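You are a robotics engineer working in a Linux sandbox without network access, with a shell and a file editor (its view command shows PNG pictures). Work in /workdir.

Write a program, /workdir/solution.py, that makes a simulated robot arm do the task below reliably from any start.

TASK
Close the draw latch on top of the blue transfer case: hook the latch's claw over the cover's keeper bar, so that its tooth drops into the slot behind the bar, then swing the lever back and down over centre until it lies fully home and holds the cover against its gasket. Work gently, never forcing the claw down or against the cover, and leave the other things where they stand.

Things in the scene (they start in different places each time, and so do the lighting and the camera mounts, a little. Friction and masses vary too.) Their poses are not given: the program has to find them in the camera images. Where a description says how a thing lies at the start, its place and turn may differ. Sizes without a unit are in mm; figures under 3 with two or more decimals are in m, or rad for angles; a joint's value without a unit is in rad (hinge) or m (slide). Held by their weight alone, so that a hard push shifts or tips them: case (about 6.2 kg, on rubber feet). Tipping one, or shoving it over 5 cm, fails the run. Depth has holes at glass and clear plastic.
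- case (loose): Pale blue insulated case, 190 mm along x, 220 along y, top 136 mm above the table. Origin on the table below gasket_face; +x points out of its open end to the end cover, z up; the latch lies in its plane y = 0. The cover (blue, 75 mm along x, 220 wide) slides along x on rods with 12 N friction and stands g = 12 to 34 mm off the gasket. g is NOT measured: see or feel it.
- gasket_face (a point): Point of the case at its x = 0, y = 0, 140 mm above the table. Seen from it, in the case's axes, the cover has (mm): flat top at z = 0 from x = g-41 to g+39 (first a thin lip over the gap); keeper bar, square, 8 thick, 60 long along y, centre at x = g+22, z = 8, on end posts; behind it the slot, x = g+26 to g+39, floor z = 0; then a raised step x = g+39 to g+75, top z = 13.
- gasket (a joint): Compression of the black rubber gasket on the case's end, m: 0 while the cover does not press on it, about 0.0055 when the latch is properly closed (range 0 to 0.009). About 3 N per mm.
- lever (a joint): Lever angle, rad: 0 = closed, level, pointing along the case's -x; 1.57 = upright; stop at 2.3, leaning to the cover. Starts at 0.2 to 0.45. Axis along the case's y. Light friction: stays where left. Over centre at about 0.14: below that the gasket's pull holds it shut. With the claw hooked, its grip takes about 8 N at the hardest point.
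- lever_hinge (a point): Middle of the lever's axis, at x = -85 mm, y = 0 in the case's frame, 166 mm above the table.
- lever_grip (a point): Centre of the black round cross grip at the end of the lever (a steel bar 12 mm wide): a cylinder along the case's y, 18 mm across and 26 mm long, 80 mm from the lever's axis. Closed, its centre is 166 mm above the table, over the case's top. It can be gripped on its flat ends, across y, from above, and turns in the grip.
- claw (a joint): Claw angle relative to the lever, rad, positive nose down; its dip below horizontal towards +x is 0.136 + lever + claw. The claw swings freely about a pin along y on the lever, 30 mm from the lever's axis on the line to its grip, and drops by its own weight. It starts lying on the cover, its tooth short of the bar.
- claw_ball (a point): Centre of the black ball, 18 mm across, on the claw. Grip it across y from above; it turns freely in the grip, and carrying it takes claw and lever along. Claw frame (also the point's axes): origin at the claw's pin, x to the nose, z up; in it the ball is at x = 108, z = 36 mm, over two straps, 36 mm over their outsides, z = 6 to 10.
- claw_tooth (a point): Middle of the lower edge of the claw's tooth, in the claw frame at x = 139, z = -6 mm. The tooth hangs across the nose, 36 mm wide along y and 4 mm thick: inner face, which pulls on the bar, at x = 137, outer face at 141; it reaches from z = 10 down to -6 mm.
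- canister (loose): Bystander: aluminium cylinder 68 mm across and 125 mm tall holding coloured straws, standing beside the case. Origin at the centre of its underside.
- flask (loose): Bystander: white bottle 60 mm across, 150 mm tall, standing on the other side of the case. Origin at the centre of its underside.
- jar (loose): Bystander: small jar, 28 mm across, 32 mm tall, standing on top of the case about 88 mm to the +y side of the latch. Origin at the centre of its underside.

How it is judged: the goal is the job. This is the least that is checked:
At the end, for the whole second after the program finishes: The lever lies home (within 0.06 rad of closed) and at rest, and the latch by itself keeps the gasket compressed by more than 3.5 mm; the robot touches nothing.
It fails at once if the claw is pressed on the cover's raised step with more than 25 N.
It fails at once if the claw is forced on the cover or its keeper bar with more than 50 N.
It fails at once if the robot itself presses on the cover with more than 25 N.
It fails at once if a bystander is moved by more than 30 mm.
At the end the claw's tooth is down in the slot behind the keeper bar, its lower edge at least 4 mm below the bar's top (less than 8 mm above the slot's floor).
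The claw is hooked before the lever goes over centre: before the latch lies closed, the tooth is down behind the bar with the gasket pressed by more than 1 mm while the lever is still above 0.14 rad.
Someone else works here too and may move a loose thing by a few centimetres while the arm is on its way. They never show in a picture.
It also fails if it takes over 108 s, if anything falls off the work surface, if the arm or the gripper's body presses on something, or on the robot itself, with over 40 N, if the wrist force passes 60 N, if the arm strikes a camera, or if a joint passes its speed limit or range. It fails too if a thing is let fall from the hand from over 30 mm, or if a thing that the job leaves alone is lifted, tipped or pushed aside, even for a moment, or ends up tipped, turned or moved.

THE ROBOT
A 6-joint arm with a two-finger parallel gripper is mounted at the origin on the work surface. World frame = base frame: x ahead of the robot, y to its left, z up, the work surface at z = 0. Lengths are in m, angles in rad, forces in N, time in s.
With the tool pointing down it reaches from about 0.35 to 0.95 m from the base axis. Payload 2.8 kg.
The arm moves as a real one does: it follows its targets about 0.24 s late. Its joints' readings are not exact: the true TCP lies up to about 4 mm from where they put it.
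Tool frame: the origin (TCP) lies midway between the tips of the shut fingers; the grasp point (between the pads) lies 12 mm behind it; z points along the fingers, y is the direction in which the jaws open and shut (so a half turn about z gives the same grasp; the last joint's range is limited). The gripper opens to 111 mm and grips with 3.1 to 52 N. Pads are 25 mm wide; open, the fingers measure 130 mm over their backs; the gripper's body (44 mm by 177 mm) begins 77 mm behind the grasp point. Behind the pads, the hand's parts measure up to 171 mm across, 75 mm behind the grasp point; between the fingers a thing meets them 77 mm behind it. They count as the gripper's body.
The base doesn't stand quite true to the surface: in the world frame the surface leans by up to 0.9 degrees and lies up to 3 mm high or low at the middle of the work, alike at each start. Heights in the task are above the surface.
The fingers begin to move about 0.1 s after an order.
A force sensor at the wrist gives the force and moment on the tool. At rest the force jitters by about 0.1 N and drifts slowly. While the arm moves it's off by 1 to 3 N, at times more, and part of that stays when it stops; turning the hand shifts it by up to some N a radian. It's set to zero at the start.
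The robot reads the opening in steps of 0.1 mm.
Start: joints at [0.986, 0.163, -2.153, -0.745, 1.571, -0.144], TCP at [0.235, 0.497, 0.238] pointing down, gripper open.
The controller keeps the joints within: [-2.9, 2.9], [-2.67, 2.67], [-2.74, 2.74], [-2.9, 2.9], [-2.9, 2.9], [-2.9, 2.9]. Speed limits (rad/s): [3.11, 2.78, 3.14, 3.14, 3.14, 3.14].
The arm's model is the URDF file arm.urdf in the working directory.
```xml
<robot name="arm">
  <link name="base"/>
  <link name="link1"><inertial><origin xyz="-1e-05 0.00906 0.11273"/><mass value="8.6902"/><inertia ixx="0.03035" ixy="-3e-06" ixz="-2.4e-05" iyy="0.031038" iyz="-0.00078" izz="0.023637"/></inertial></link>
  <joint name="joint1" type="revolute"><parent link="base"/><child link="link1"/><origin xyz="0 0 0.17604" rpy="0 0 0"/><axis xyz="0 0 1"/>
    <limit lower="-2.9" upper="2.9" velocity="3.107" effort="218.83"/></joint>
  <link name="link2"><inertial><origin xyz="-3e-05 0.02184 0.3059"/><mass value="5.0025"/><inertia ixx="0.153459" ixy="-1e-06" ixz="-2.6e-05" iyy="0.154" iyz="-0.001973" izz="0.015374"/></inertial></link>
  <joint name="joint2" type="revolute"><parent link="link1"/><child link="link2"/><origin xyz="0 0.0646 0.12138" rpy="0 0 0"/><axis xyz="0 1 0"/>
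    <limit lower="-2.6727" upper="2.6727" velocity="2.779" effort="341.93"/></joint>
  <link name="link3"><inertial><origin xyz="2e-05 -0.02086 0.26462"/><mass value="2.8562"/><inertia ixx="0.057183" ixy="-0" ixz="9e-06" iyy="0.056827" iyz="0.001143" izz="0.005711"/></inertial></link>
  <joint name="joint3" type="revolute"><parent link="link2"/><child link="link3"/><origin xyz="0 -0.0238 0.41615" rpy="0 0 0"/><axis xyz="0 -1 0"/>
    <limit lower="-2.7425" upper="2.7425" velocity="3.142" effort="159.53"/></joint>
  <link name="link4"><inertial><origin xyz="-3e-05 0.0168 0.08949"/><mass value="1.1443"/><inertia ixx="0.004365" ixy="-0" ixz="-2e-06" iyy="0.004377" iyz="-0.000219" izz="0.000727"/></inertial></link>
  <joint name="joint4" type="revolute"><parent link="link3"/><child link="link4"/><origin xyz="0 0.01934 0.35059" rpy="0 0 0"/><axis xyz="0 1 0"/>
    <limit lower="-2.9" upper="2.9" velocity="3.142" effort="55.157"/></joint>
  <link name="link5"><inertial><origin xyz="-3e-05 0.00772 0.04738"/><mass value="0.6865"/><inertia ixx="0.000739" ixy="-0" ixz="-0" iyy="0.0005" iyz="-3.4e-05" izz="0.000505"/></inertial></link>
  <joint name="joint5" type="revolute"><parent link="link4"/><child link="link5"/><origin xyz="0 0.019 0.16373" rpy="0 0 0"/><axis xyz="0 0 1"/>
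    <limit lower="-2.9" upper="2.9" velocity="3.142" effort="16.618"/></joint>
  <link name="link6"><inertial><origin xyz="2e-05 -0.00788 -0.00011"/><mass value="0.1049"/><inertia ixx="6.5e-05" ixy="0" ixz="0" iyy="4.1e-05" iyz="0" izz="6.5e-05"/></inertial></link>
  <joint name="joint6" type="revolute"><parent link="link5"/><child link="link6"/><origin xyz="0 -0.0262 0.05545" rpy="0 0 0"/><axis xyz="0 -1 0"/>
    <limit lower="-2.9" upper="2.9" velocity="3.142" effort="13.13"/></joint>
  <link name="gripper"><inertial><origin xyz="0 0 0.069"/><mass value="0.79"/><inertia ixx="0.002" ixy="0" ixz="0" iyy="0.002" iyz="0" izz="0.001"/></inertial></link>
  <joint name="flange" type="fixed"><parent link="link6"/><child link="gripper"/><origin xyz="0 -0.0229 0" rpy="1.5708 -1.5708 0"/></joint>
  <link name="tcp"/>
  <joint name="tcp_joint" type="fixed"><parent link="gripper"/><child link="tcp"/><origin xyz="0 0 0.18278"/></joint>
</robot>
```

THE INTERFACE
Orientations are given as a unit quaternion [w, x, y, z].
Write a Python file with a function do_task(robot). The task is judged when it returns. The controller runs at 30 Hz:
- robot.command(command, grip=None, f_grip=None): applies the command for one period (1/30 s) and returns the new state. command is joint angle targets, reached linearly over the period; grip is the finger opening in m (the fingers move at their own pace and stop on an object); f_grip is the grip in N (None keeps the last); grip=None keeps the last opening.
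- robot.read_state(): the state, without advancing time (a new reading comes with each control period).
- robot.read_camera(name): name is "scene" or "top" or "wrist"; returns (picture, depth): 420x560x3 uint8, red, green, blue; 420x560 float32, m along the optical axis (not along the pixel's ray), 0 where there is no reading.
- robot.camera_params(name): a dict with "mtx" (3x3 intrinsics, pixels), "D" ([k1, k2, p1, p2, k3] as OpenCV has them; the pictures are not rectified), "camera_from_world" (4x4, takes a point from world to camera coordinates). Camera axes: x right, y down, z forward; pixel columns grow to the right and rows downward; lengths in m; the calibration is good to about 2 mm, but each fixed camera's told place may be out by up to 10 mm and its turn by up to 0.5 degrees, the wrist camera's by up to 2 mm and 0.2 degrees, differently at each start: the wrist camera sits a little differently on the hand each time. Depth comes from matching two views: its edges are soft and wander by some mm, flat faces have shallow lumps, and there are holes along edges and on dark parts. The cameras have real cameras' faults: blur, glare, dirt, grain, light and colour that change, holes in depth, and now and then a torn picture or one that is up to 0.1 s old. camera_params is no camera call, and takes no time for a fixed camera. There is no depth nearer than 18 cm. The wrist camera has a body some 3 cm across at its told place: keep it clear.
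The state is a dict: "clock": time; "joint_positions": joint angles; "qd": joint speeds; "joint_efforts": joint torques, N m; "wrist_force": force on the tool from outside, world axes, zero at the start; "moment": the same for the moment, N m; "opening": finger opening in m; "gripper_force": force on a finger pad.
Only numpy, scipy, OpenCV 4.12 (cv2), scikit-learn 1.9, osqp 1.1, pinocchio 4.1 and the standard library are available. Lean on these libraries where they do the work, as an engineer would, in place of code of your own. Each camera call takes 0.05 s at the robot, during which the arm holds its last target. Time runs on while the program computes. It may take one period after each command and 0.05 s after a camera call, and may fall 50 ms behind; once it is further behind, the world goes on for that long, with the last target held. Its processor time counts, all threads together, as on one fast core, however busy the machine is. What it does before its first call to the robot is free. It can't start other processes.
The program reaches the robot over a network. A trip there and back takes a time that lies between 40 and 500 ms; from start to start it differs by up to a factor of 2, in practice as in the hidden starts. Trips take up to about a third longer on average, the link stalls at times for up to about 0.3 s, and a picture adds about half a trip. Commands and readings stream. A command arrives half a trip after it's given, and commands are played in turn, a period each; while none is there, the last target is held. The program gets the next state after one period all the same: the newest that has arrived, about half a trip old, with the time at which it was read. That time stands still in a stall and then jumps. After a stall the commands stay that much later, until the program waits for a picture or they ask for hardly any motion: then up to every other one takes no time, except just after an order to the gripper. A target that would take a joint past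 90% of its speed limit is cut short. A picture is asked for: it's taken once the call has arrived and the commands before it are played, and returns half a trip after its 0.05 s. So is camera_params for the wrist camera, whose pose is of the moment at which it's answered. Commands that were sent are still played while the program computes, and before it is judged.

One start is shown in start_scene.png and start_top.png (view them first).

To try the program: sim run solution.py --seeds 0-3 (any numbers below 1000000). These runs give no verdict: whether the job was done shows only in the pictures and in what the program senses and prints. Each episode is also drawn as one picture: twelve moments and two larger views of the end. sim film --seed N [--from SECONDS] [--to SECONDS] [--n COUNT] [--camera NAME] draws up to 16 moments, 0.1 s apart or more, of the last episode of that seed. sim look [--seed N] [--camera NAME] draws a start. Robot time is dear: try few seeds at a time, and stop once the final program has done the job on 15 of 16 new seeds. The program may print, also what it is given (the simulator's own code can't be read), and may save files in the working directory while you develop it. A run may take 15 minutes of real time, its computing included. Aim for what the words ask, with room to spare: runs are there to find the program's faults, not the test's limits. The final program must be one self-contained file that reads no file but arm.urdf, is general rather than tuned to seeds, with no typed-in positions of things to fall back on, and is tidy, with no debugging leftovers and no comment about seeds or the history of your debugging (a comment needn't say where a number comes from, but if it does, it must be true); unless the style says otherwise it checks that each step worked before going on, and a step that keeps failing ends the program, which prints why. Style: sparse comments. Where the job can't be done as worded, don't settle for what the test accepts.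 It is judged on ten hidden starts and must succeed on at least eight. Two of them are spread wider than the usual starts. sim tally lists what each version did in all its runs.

View /workdir/start_scene.png

View /workdir/start_top.png

```bash
cd /workdir; ls -la; sim --help; sim run --help; sim look --help; sim film --help; nproc; python3 -c "import matplotlib; print(matplotlib.__version__)"
```

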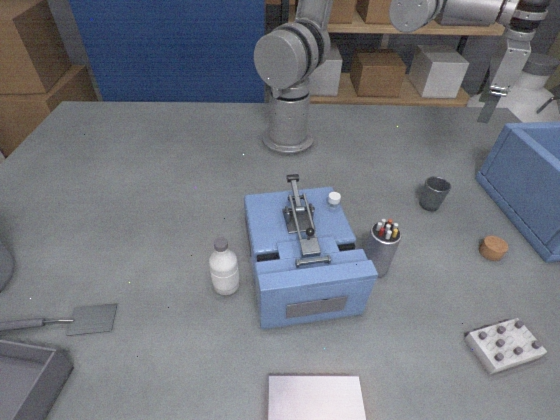

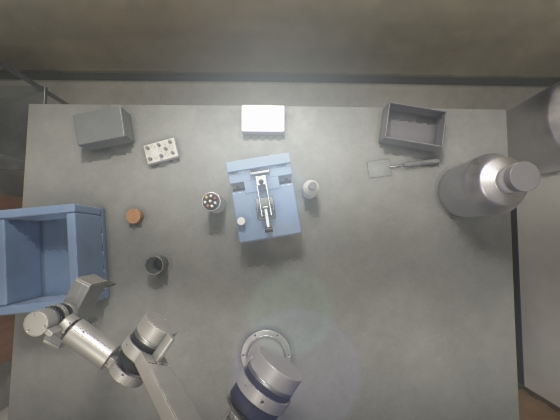

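```text
total 616
drwxr-xr-x  3 agent agent   4096 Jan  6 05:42 .
drwxr-xr-x 23 root  root    4096 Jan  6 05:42 ..
-rw-r--r--  1 agent agent   3052 Jan  1  1970 arm.urdf
drwxr-xr-x  2 agent agent   4096 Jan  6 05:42 pics
-rw-r--r--  1 agent agent 365143 Jan  1  1970 start_scene.png
-rw-r--r--  1 agent agent 242080 Jan  1  1970 start_top.png
usage: sim [-h] {run,look,film,tally} ...

positional arguments:
  {run,look,film,tally}

options:
  -h, --help            show this help message and exit
usage: sim run [-h] [--seeds SEEDS] [--film] program

positional arguments:
  program

options:
  -h, --help     show this help message and exit
  --seeds SEEDS
  --film
usage: sim look [-h] [--seed SEED] [--camera CAMERA]

options:
  -h, --help       show this help message and exit
  --seed SEED
  --camera CAMERA
usage: sim film [-h] [--seed SEED] [--from START] [--to STOP] [--n N]
                [--camera CAMERA]

options:
  -h, --help       show this help message and exit
  --seed SEED
  --from START
  --to STOP
  --n N
  --camera CAMERA
4
Traceback (most recent call last):
  File "<string>", line 1, in <module>
    import matplotlib; print(matplotlib.__version__)
    ^^^^^^^^^^^^^^^^^
ModuleNotFoundError: No module named 'matplotlib'
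```

```bash
cd /workdir; for s in 0 1 2 3 4 5; do sim look --seed $s; done; sim look --seed 0 --camera wrist; ls -la pics; sim tally
```

```text
picture: /workdir/pics/look_1.png
picture: /workdir/pics/look_2.png
picture: /workdir/pics/look_3.png
picture: /workdir/pics/look_4.png
picture: /workdir/pics/look_5.png
picture: /workdir/pics/look_6.png
picture: /workdir/pics/look_7.png
total 2108
drwxr-xr-x 2 agent agent   4096 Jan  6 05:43 .
drwxr-xr-x 3 agent agent   4096 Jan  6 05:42 ..
-rw-r--r-- 1 agent agent 387797 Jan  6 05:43 look_1.png
-rw-r--r-- 1 agent agent 244818 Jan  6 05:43 look_2.png
-rw-r--r-- 1 agent agent 231271 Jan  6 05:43 look_3.png
-rw-r--r-- 1 agent agent 234211 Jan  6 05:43 look_4.png
-rw-r--r-- 1 agent agent 240975 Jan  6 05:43 look_5.png
-rw-r--r-- 1 agent agent 409306 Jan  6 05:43 look_6.png
-rw-r--r-- 1 agent agent 392090 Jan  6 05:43 look_7.png
no runs yet
```

```bash
cd /workdir; python3 -c "
import cv2,numpy as np
I=[cv2.imread(f'pics/look_{i}.png') for i in range(1,8)]
print([i.shape for i in I])
I.append(I[0]*0);I.append(I[0]*0)
cv2.imwrite('m.png',np.vstack([np.hstack(I[k:k+3]) for k in (0,3,6)]))"
```

View /workdir/m.png

```text
[(420, 560, 3), (420, 560, 3), (420, 560, 3), (420, 560, 3), (420, 560, 3), (420, 560, 3), (420, 560, 3)]
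```

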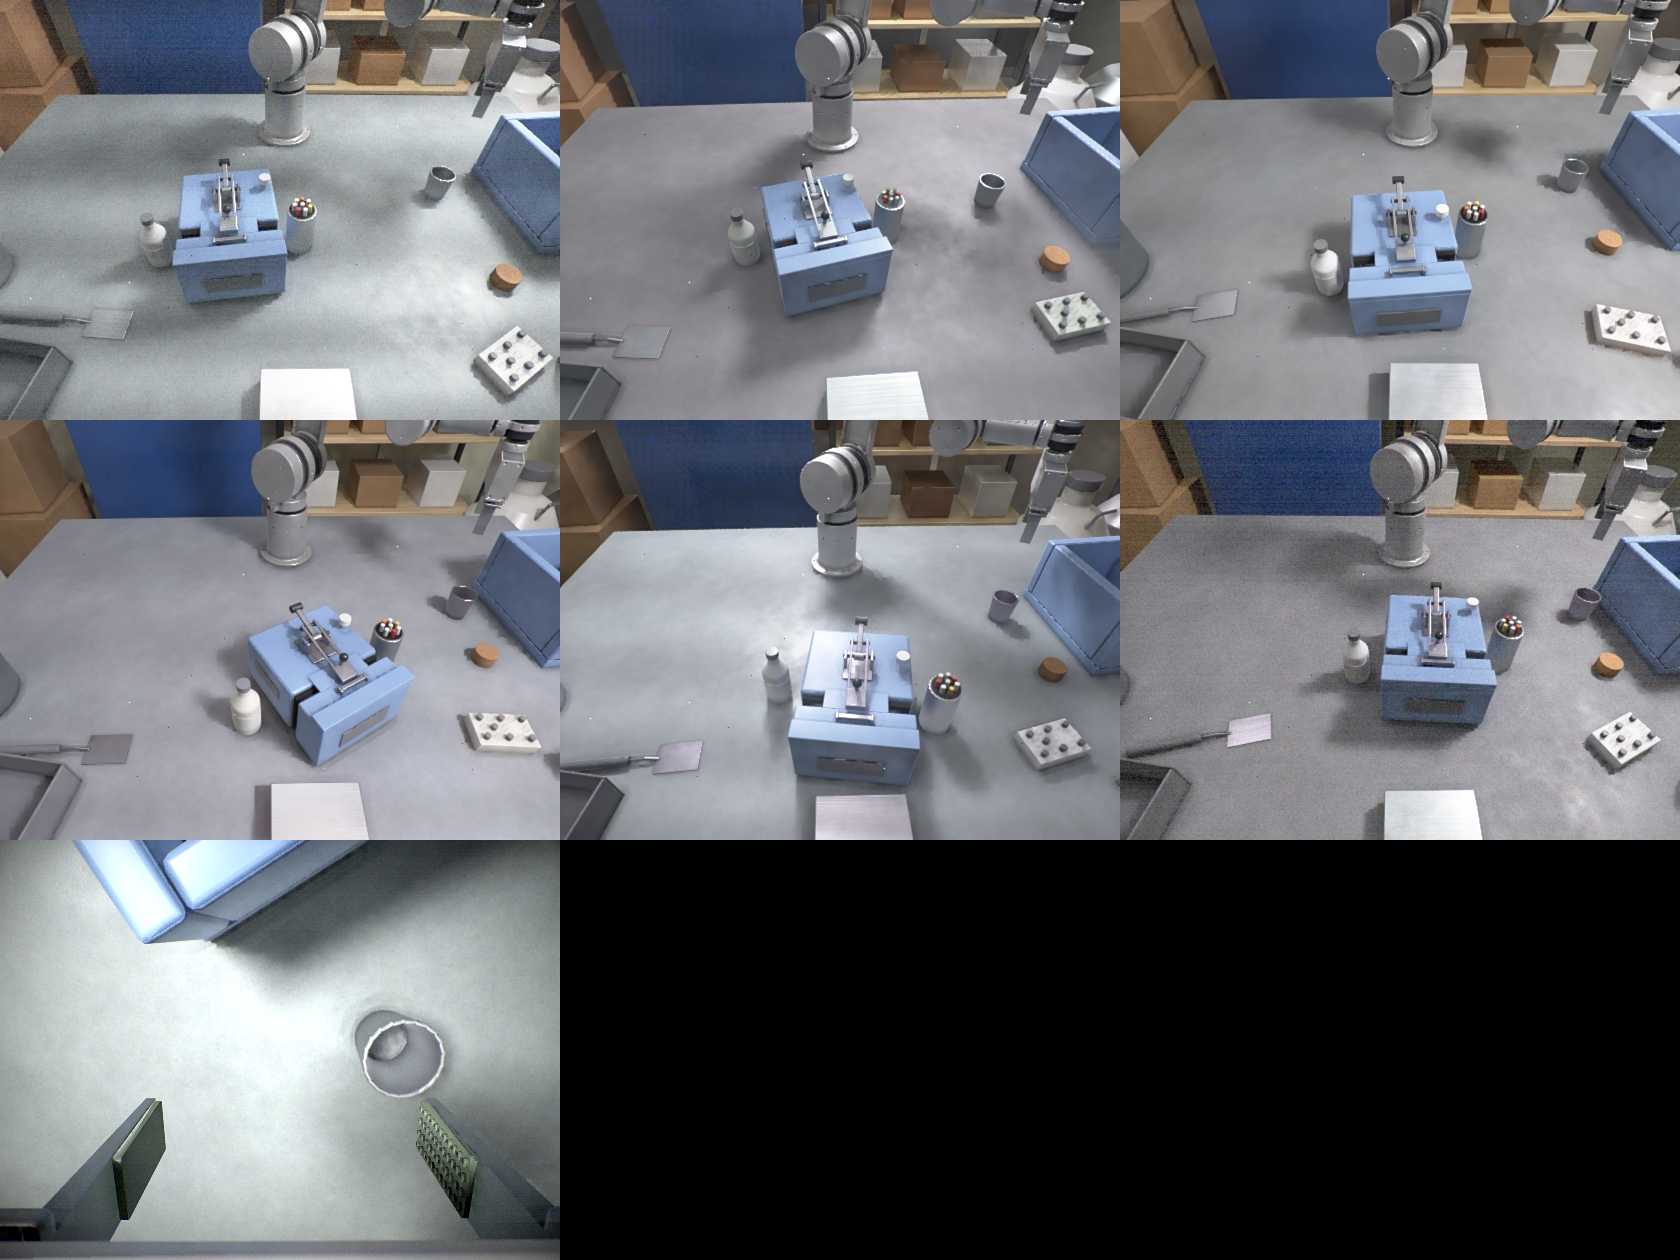

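```bash
cd /workdir; mkdir -p dev data; cat > dev/grab.py <<'E'
import numpy as np, pickle, time
def do_task(robot):
    s=robot.read_state(); print(s)
    out={'s':s}
    for n in ('scene','top','wrist'):
        im,d=robot.read_camera(n); p=robot.camera_params(n); out[n]=(im,d,p); print(n,p,robot.read_state()['clock'])
    pickle.dump(out,open('data/grab_%d.pkl'%(time.time()*1000%1e8),'wb'))
E
sim run dev/grab.py --seeds 3; ls data
```

```text
seed 3: ran (2.68 s)
  peaks (forces smoothed over 0.04 s; joint_speed as a share of its limit): {'wrist_N': 0.02, 'joint_speed': 0.0}
  printed:
    {'clock': 0.0, 'joint_positions': array([ 0.98560323,  0.16308956, -2.15382942, -0.74449087,  1.57082716,
           -0.1444005 ]), 'qd': array([-0.00073985,  0.00089961,  0.00020763,  0.00087293, -0.00052569,
           -0.00090418]), 'joint_efforts': array([ 2.69327141e-01, -2.29917647e+01,  1.65021821e+01, -4.35814758e+00,
            1.65462146e-02, -2.91326076e-03]), 'wrist_force': array([0., 0., 0.]), 'moment': array([-0.00366225,  0.00057361,  0.00279182]), 'gripper_force': 0.0, 'opening': 0.111}
    scene {'mtx': array([[344.4525 ,   0.     , 272.12375],
           [  0.     , 343.56   , 211.46875],
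           [  0.     ,   0.     ,   1.     ]]), 'D': array([-0.05142,  0.05377, -0.00019,  0.00067, -0.01749]), 'camera_from_world': array([[ 6.88238848e-03,  9.99963597e-01, -5.04351920e-03,
             4.88303380e-02],
           [ 7.17357238e-01, -8.45102802e-03, -6.96654271e-01,
            -2.91407879e-01],
           [-6.96671533e-01,  1.17664032e-03, -7.17389288e-01,
             1.23356069e+00],
           [ 0.00000000e+00,  0.00000000e+00,  0.00000000e+00,
             1.00000000e+00]])} 0.275
    top {'mtx': array([[342.5275 ,   0.     , 281.66125],
           [  0.     , 342.1425 , 211.5825 ],
           [  0.     ,   0.     ,   1.     ]]), 'D': array([-0.05175,  0.06278,  0.00049,  0.00097, -0.02126]), 'camera_from_world': array([[ 0.02358809, -0.99969376, -0.00748239, -0.04280692],
           [-0.99523733, -0.02277351, -0.09478411,  0.53225516],
           [ 0.09458469,  0.00968253, -0.99546973,  1.27296352],
           [ 0.        ,  0.        ,  0.        ,  1.        ]])} 0.6583
    wrist {'mtx': array([[404.8625 ,   0.     , 278.45   ],
           [  0.     , 404.8275 , 211.50375],
           [  0.     ,   0.     ,   1.     ]]), 'D': array([ 0.009  , -0.05679,  0.00047, -0.00112,  0.03785]), 'camera_from_world': array([[ 9.03853505e-01, -4.27841345e-01,  7.90978534e-04,
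             4.87508004e-03],
           [-4.10868524e-01, -8.67478347e-01,  2.80478830e-01,
             4.92223711e-01],
           [-1.19314283e-01, -2.53836762e-01, -9.59859886e-01,
             5.60907641e-01],
           [ 0.00000000e+00,  0.00000000e+00,  0.00000000e+00,
             1.00000000e+00]])} 1.275
1 run
grab_14264329.pkl
```

```bash
cd /workdir; cat > dev/a.py <<'E'
import pickle,glob,numpy as np,pinocchio as pin,cv2
np.set_printoptions(precision=4,suppress=True)
o=pickle.load(open(glob.glob('data/grab*')[0],'rb'))
m=pin.buildModelFromUrdf('arm.urdf');d=m.createData();pin.framesForwardKinematics(m,d,o['s']['joint_positions'])
T=d.oMf[m.getFrameId('tcp')].homogeneous;print(T)
print(np.linalg.inv(T)@np.linalg.inv(o['wrist'][2]['camera_from_world']))
r=[]
for n in('scene','top','wrist'):
    im,dp,p=o[n];W=np.linalg.inv(p['camera_from_world']);print(W[:3,3])
    uv=np.stack(np.meshgrid(np.arange(560),np.arange(420)),-1).reshape(-1,1,2).astype(float)
    xy=cv2.undistortPoints(uv,p['mtx'],p['D']).reshape(420,560,2)
    P=np.dstack([xy*dp[...,None],dp])@W[:3,:3].T+W[:3,3]
    c=cv2.applyColorMap(np.clip((P[...,2]+.02)/.25*255,0,255).astype('u1'),cv2.COLORMAP_TURBO);c[dp==0]=0
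    r.append(np.vstack([im[...,::-1],c]))
cv2.imwrite('m.png',np.hstack(r))
E
python3 dev/a.py
```

View /workdir/m.png

```text
[[ 0.4267  0.9044 -0.0009  0.2344]
 [ 0.9044 -0.4267 -0.0013  0.497 ]
 [-0.0016 -0.0003 -1.      0.2378]
 [ 0.      0.      0.      1.    ]]
[[-0.0013 -0.9603 -0.2789  0.08  ]
 [ 1.     -0.0016  0.0007 -0.0043]
 [-0.0011 -0.2789  0.9603 -0.1626]
 [ 0.      0.      0.      1.    ]]
[ 1.0681 -0.0527  0.6822]
[ 0.4103 -0.043   1.3173]
[0.2648 0.5715 0.4003]
```

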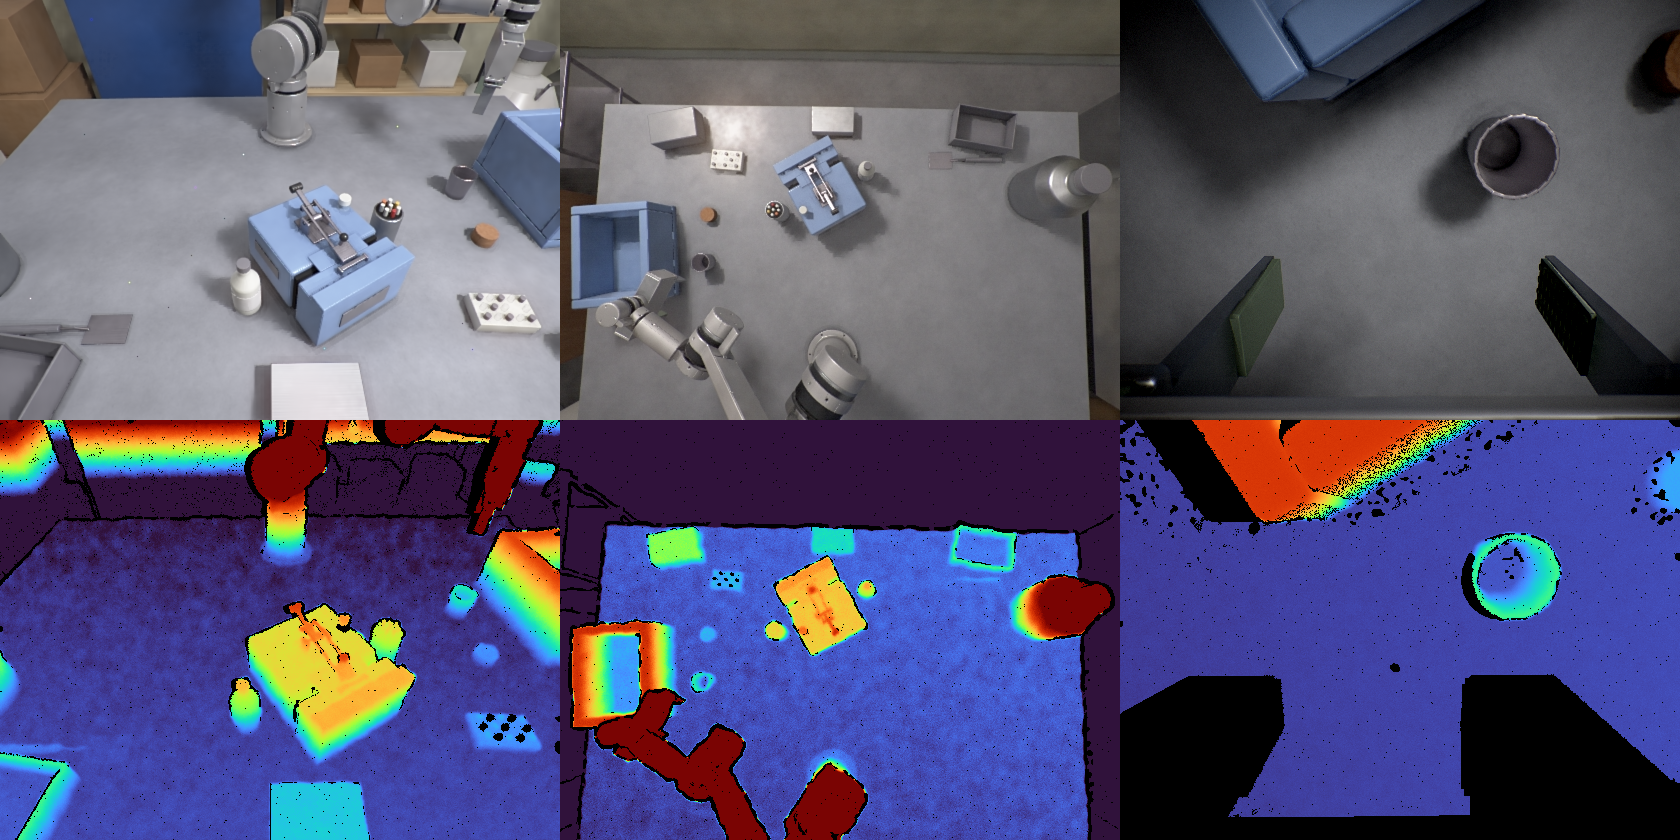

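```bash
cd /workdir; cat > dev/base.py <<'E'
import numpy as np, cv2, pinocchio as pin, pickle, time
from scipy.spatial.transform import Rotation
from scipy.optimize import least_squares
DT=1/30
def rot_z(a):
    c,s=np.cos(a),np.sin(a); return np.array([[c,-s,0],[s,c,0],[0,0,1.]])
DOWN=np.diag([1.,-1,-1])
class Arm:
    def __init__(self,robot):
        self.model=pin.buildModelFromUrdf('arm.urdf'); self.data=self.model.createData(); self.tcp=self.model.getFrameId('tcp')
        self.robot=robot; self.state=robot.read_state(); self.q=np.array(self.state['joint_positions'])
    def fk(self,q):
        pin.framesForwardKinematics(self.model,self.data,q); T=self.data.oMf[self.tcp]; return T.translation.copy(),T.rotation.copy()
    def ik(self,p,R,q):
        q=q.copy()
        for _ in range(50):
            p0,R0=self.fk(q); e=np.r_[p-p0,pin.log3(R@R0.T)]
            if np.abs(e).max()<1e-6: break
            J=pin.computeFrameJacobian(self.model,self.data,q,self.tcp,pin.LOCAL_WORLD_ALIGNED)
            dq=np.linalg.solve(J.T@J+1e-6*np.eye(6),J.T@e); q+=dq*min(1,.3/np.abs(dq).max())
        return q
    def move(self,p,R,T,grip=None):
        p0,R0=self.fk(self.q); w=pin.log3(R@R0.T); n=int(T/DT)
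        for i in range(1,n+1):
            u=i/n; s=u**3*(10-15*u+6*u*u)
            self.q=self.ik(p0+s*(p-p0),pin.exp3(s*w)@R0,self.q); self.state=self.robot.command(self.q,grip)
    def hold(self,T):
        for _ in range(int(T/DT)): self.state=self.robot.command(self.q)
def cloud(dp,p):
    W=np.linalg.inv(p['camera_from_world'])
    uv=np.stack(np.meshgrid(np.arange(560),np.arange(420)),-1).reshape(-1,1,2).astype(np.float32)
    xy=cv2.undistortPoints(uv,p['mtx'],p['D']).reshape(420,560,2)
    return np.dstack([xy*dp[...,None],dp])@W[:3,:3].T+W[:3,3]
def coarse(dp,p):
    P=cloud(dp,p)[dp>0]
    P=P[(P[:,0]>.2)&(P[:,0]<1.0)&(np.abs(P[:,1])<.6)]
    t=P[::20]; c=np.array([0,0,np.median(t[:,2])])
    for tol in(.02,.01,.006):
        A=np.c_[t[:,:2],np.ones(len(t))]; k=np.abs(A@c-t[:,2])<tol; c=np.linalg.lstsq(A[k],t[k,2],rcond=None)[0]
    h=P[:,2]-P[:,:2]@c[:2]-c[2]
    cell=.005; H=np.zeros((160,240),np.float32); o=np.argsort(h)
    H[((P[o,0]-.2)/cell).astype(int),((P[o,1]+.6)/cell).astype(int)]=h[o]
    H=cv2.medianBlur(H,3)
    F=np.where((H>.12)&(H<.21),np.minimum(H,.16),0).astype(np.float32)
    F=np.pad(F,40)
    g=(np.arange(81)-40)*cell; X,Y=np.meshgrid(g,g,indexing='ij'); best=[]
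    for yaw in np.radians(np.arange(-180,180,3)):
        x=X*np.cos(yaw)+Y*np.sin(yaw)-.046; y=-X*np.sin(yaw)+Y*np.cos(yaw)
        inside=(x>-.19)&(x<.098)&(np.abs(y)<.11)
        T=np.where(inside,np.where((x>.06)|((np.abs(y)<.02)&(x>-.17)),.156,.136),0).astype(np.float32)
        M=((x>-.21)&(x<.118)&(np.abs(y)<.13))
        r=cv2.matchTemplate(F*F,M.astype(np.float32),cv2.TM_CCORR)-2*cv2.matchTemplate(F,T,cv2.TM_CCORR)+(T*T).sum()
        v,_,l,_=cv2.minMaxLoc(r); best.append((v/M.sum(),yaw,l))
    best.sort(); v,yaw,l=best[0]
    print('coarse',[(round(b[0]**.5,4),round(np.degrees(b[1]))) for b in best[:8]])
    ctr=np.array([.2+(l[1]+.5)*cell,-.6+(l[0]+.5)*cell,0])
    return ctr+rot_z(yaw)@[.046,0,0],yaw
E
cat > dev/a.py <<'E'
import sys;sys.path.insert(0,'dev')
from base import *
import glob
o=pickle.load(open(glob.glob('data/grab*')[0],'rb'))
t=time.process_time();print(coarse(*o['top'][1:]),time.process_time()-t)
print(coarse(*o['scene'][1:]))
E
python3 dev/a.py
cat dev/base.py - > dev/look.py <<'E'
def do_task(robot):
    a=Arm(robot); out={}
    for n in('top','scene'): out[n]=(*robot.read_camera(n),robot.camera_params(n))
    o,yaw=coarse(*out['top'][1:]); print(o,yaw); out['o']=o,yaw
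    R=rot_z(yaw)@DOWN
    p,R0=a.fk(a.q); a.move(p+[0,0,.1],R0,1)
    for i,(x,z,T) in enumerate([(-.04,.36,3),(-.04,.27,1.2),(-.005,.23,1.2)]):
        a.move(o+rot_z(yaw)@[x,0,z],R,T); a.hold(.7)
        out[i]=(*robot.read_camera('wrist'),robot.camera_params('wrist'),robot.read_state()); print(out[i][3]['clock'],a.q,out[i][3]['joint_positions']-a.q,out[i][3]['wrist_force'])
    pickle.dump(out,open('data/look_%d_%d.pkl'%(o[0]*1000,o[1]*1000),'wb'))
E
sim run dev/look.py --seeds 3-5
```

```text
coarse [(np.float64(0.0347), 30), (np.float64(0.0359), -150), (np.float64(0.0382), 33), (np.float64(0.0385), 27), (np.float64(0.0388), -153), (np.float64(0.0392), -147), (np.float64(0.0434), 24), (np.float64(0.0437), -156)]
(array([0.65233717, 0.0705    , 0.        ]), np.float64(0.5235987755982988)) 0.36155094799999987
coarse [(np.float64(0.0366), 30), (np.float64(0.0371), 33), (np.float64(0.0384), -147), (np.float64(0.0388), -150), (np.float64(0.0425), 36), (np.float64(0.0429), 27), (np.float64(0.0439), -144), (np.float64(0.044), -153)]
(array([0.65233717, 0.0755    , 0.        ]), np.float64(0.5235987755982988))
seed 3: ran (12.66 s, 0.21 s of it while the program computed)
  peaks (forces smoothed over 0.04 s; joint_speed as a share of its limit): {'wrist_N': 0.87, 'joint_speed': 0.23}
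  printed:
    coarse [(np.float64(0.0379), 30), (np.float64(0.0388), -150), (np.float64(0.0396), -147), (np.float64(0.0398), 27), (np.float64(0.04), 33), (np.float64(0.0407), -153), (np.float64(0.0437), -144), (np.float64(0.044), 36)]
    [0.65233717 0.0705     0.        ] 0.5235987755982988
    6.2 [-0.04647058  0.15652434 -1.75332147 -0.33905147  1.57079323 -0.57007303] [-1.54860124e-06  1.51809481e-05 -2.92250593e-05 -1.99981827e-05
     -2.63806854e-06 -5.49028207e-06] [ 0.35094815 -0.15337656 -0.34767264]
    8.7167 [-0.04647058  0.25787611 -1.91282322 -0.59990499  1.57079323 -0.57007303] [ 1.55545615e-05 -1.18691978e-05  3.00272472e-05  7.50320451e-06
     -1.49977911e-05  9.53418622e-06] [-0.21591091 -0.232222   -0.52620284]
    11.25 [-0.01720732  0.38362452 -1.87082214 -0.68365222  1.57079318 -0.54080977] [-1.01068922e-05  1.38654705e-05  1.40090450e-05  7.91000071e-06
      2.29856244e-05  2.29894830e-06] [-0.38884919 -0.30398531 -0.47640167]
seed 4: ran (13.08 s, 0.16 s of it while the program computed)
  peaks (forces smoothed over 0.04 s; joint_speed as a share of its limit): {'wrist_N': 1.31, 'joint_speed': 0.24}
  printed:
    coarse [(np.float64(0.037), -6), (np.float64(0.0374), -9), (np.float64(0.0376), 174), (np.float64(0.038), 171), (np.float64(0.0416), -12), (np.float64(0.042), 168), (np.float64(0.043), -3), (np.float64(0.0435), 177)]
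    [0.68824801 0.01769169 0.        ] -0.10471975511965978
    6.3667 [-0.08855922  0.22380566 -1.67007906 -0.32308833  1.57079265  0.01615686] [ 9.86094065e-06 -3.44229333e-05  7.59853887e-06 -5.72085156e-06
      1.43620947e-05  1.12869159e-05] [-5.02681500e-04  1.14458554e+00  1.51995406e-02]
    9.0167 [-0.08855922  0.31922494 -1.82658025 -0.57500881  1.57079265  0.01615686] [ 1.94817252e-05  8.22748788e-06  1.32592200e-05 -3.47227844e-05
      1.04014549e-05  1.77434248e-05] [ 0.47377926  1.17310861 -0.04880051]
    11.65 [-0.08939225  0.44645182 -1.76979715 -0.64545258  1.57079265  0.01532383] [-5.66477721e-04 -2.28348290e-05 -1.20035069e-05 -2.94982783e-07
     -2.64097931e-05  1.06530611e-04] [0.09149664 0.94332085 0.00582473]
seed 5: ran (13.11 s, 0.19 s of it while the program computed)
  peaks (forces smoothed over 0.04 s; joint_speed as a share of its limit): {'wrist_N': 0.87, 'joint_speed': 0.23}
  printed:
    coarse [(np.float64(0.0381), -3), (np.float64(0.0386), 0), (np.float64(0.0394), 177), (np.float64(0.0408), -6), (np.float64(0.0408), 174), (np.float64(0.0416), -180), (np.float64(0.0455), 171), (np.float64(0.0457), -9)]
    [0.57843696 0.04509255 0.        ] -0.05235987755982989
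    6.3917 [-0.05952988 -0.03201641 -1.9566419  -0.3538292   1.57079265 -0.00717367] [ 7.38485122e-06 -1.09302909e-05 -1.65458565e-06  3.10008966e-06
     -7.60031423e-07 -7.02358318e-07] [ 1.00121577 -0.64661004 -0.10598368]
    9.0167 [-0.05952988  0.08414663 -2.12966445 -0.64301478  1.57079265 -0.00717367] [-7.26021424e-07 -3.75706028e-05  2.02883546e-05  6.71948795e-07
      7.48426151e-06 -3.03983521e-05] [ 0.80405655 -0.18430484  0.15960401]
    11.675 [-0.05908942  0.23168834 -2.09534308 -0.75623512  1.57079265 -0.00673322] [-4.35976096e-04 -1.37475958e-05  5.77768276e-05 -1.62717837e-06
      4.91999892e-06  1.77629798e-04] [ 0.84123514 -0.39844957  0.26557333]
seed 3 drawn, picture: /workdir/pics/film_4_3.png
seed 4 drawn, picture: /workdir/pics/film_4_4.png
seed 5 drawn, picture: /workdir/pics/film_4_5.png
3 run
```

```bash
cd /workdir; cat > dev/a.py <<'E'
import sys;sys.path.insert(0,'dev')
from base import *
import glob
for j,f in enumerate(sorted(glob.glob('data/look*'))):
    o=pickle.load(open(f,'rb'));r=[]
    for i in range(3):
        im,dp,p,s=o[i];P=cloud(dp,p)
        c=cv2.applyColorMap(np.clip((P[...,2]-.12)/.09*255,0,255).astype('u1'),cv2.COLORMAP_TURBO);c[dp==0]=0
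        r.append(np.vstack([im[...,::-1],c]))
    cv2.imwrite(f'm{j}.png',np.hstack(r))
E
python3 dev/a.py
```

View /workdir/m0.png

View /workdir/m1.png

View /workdir/m2.png

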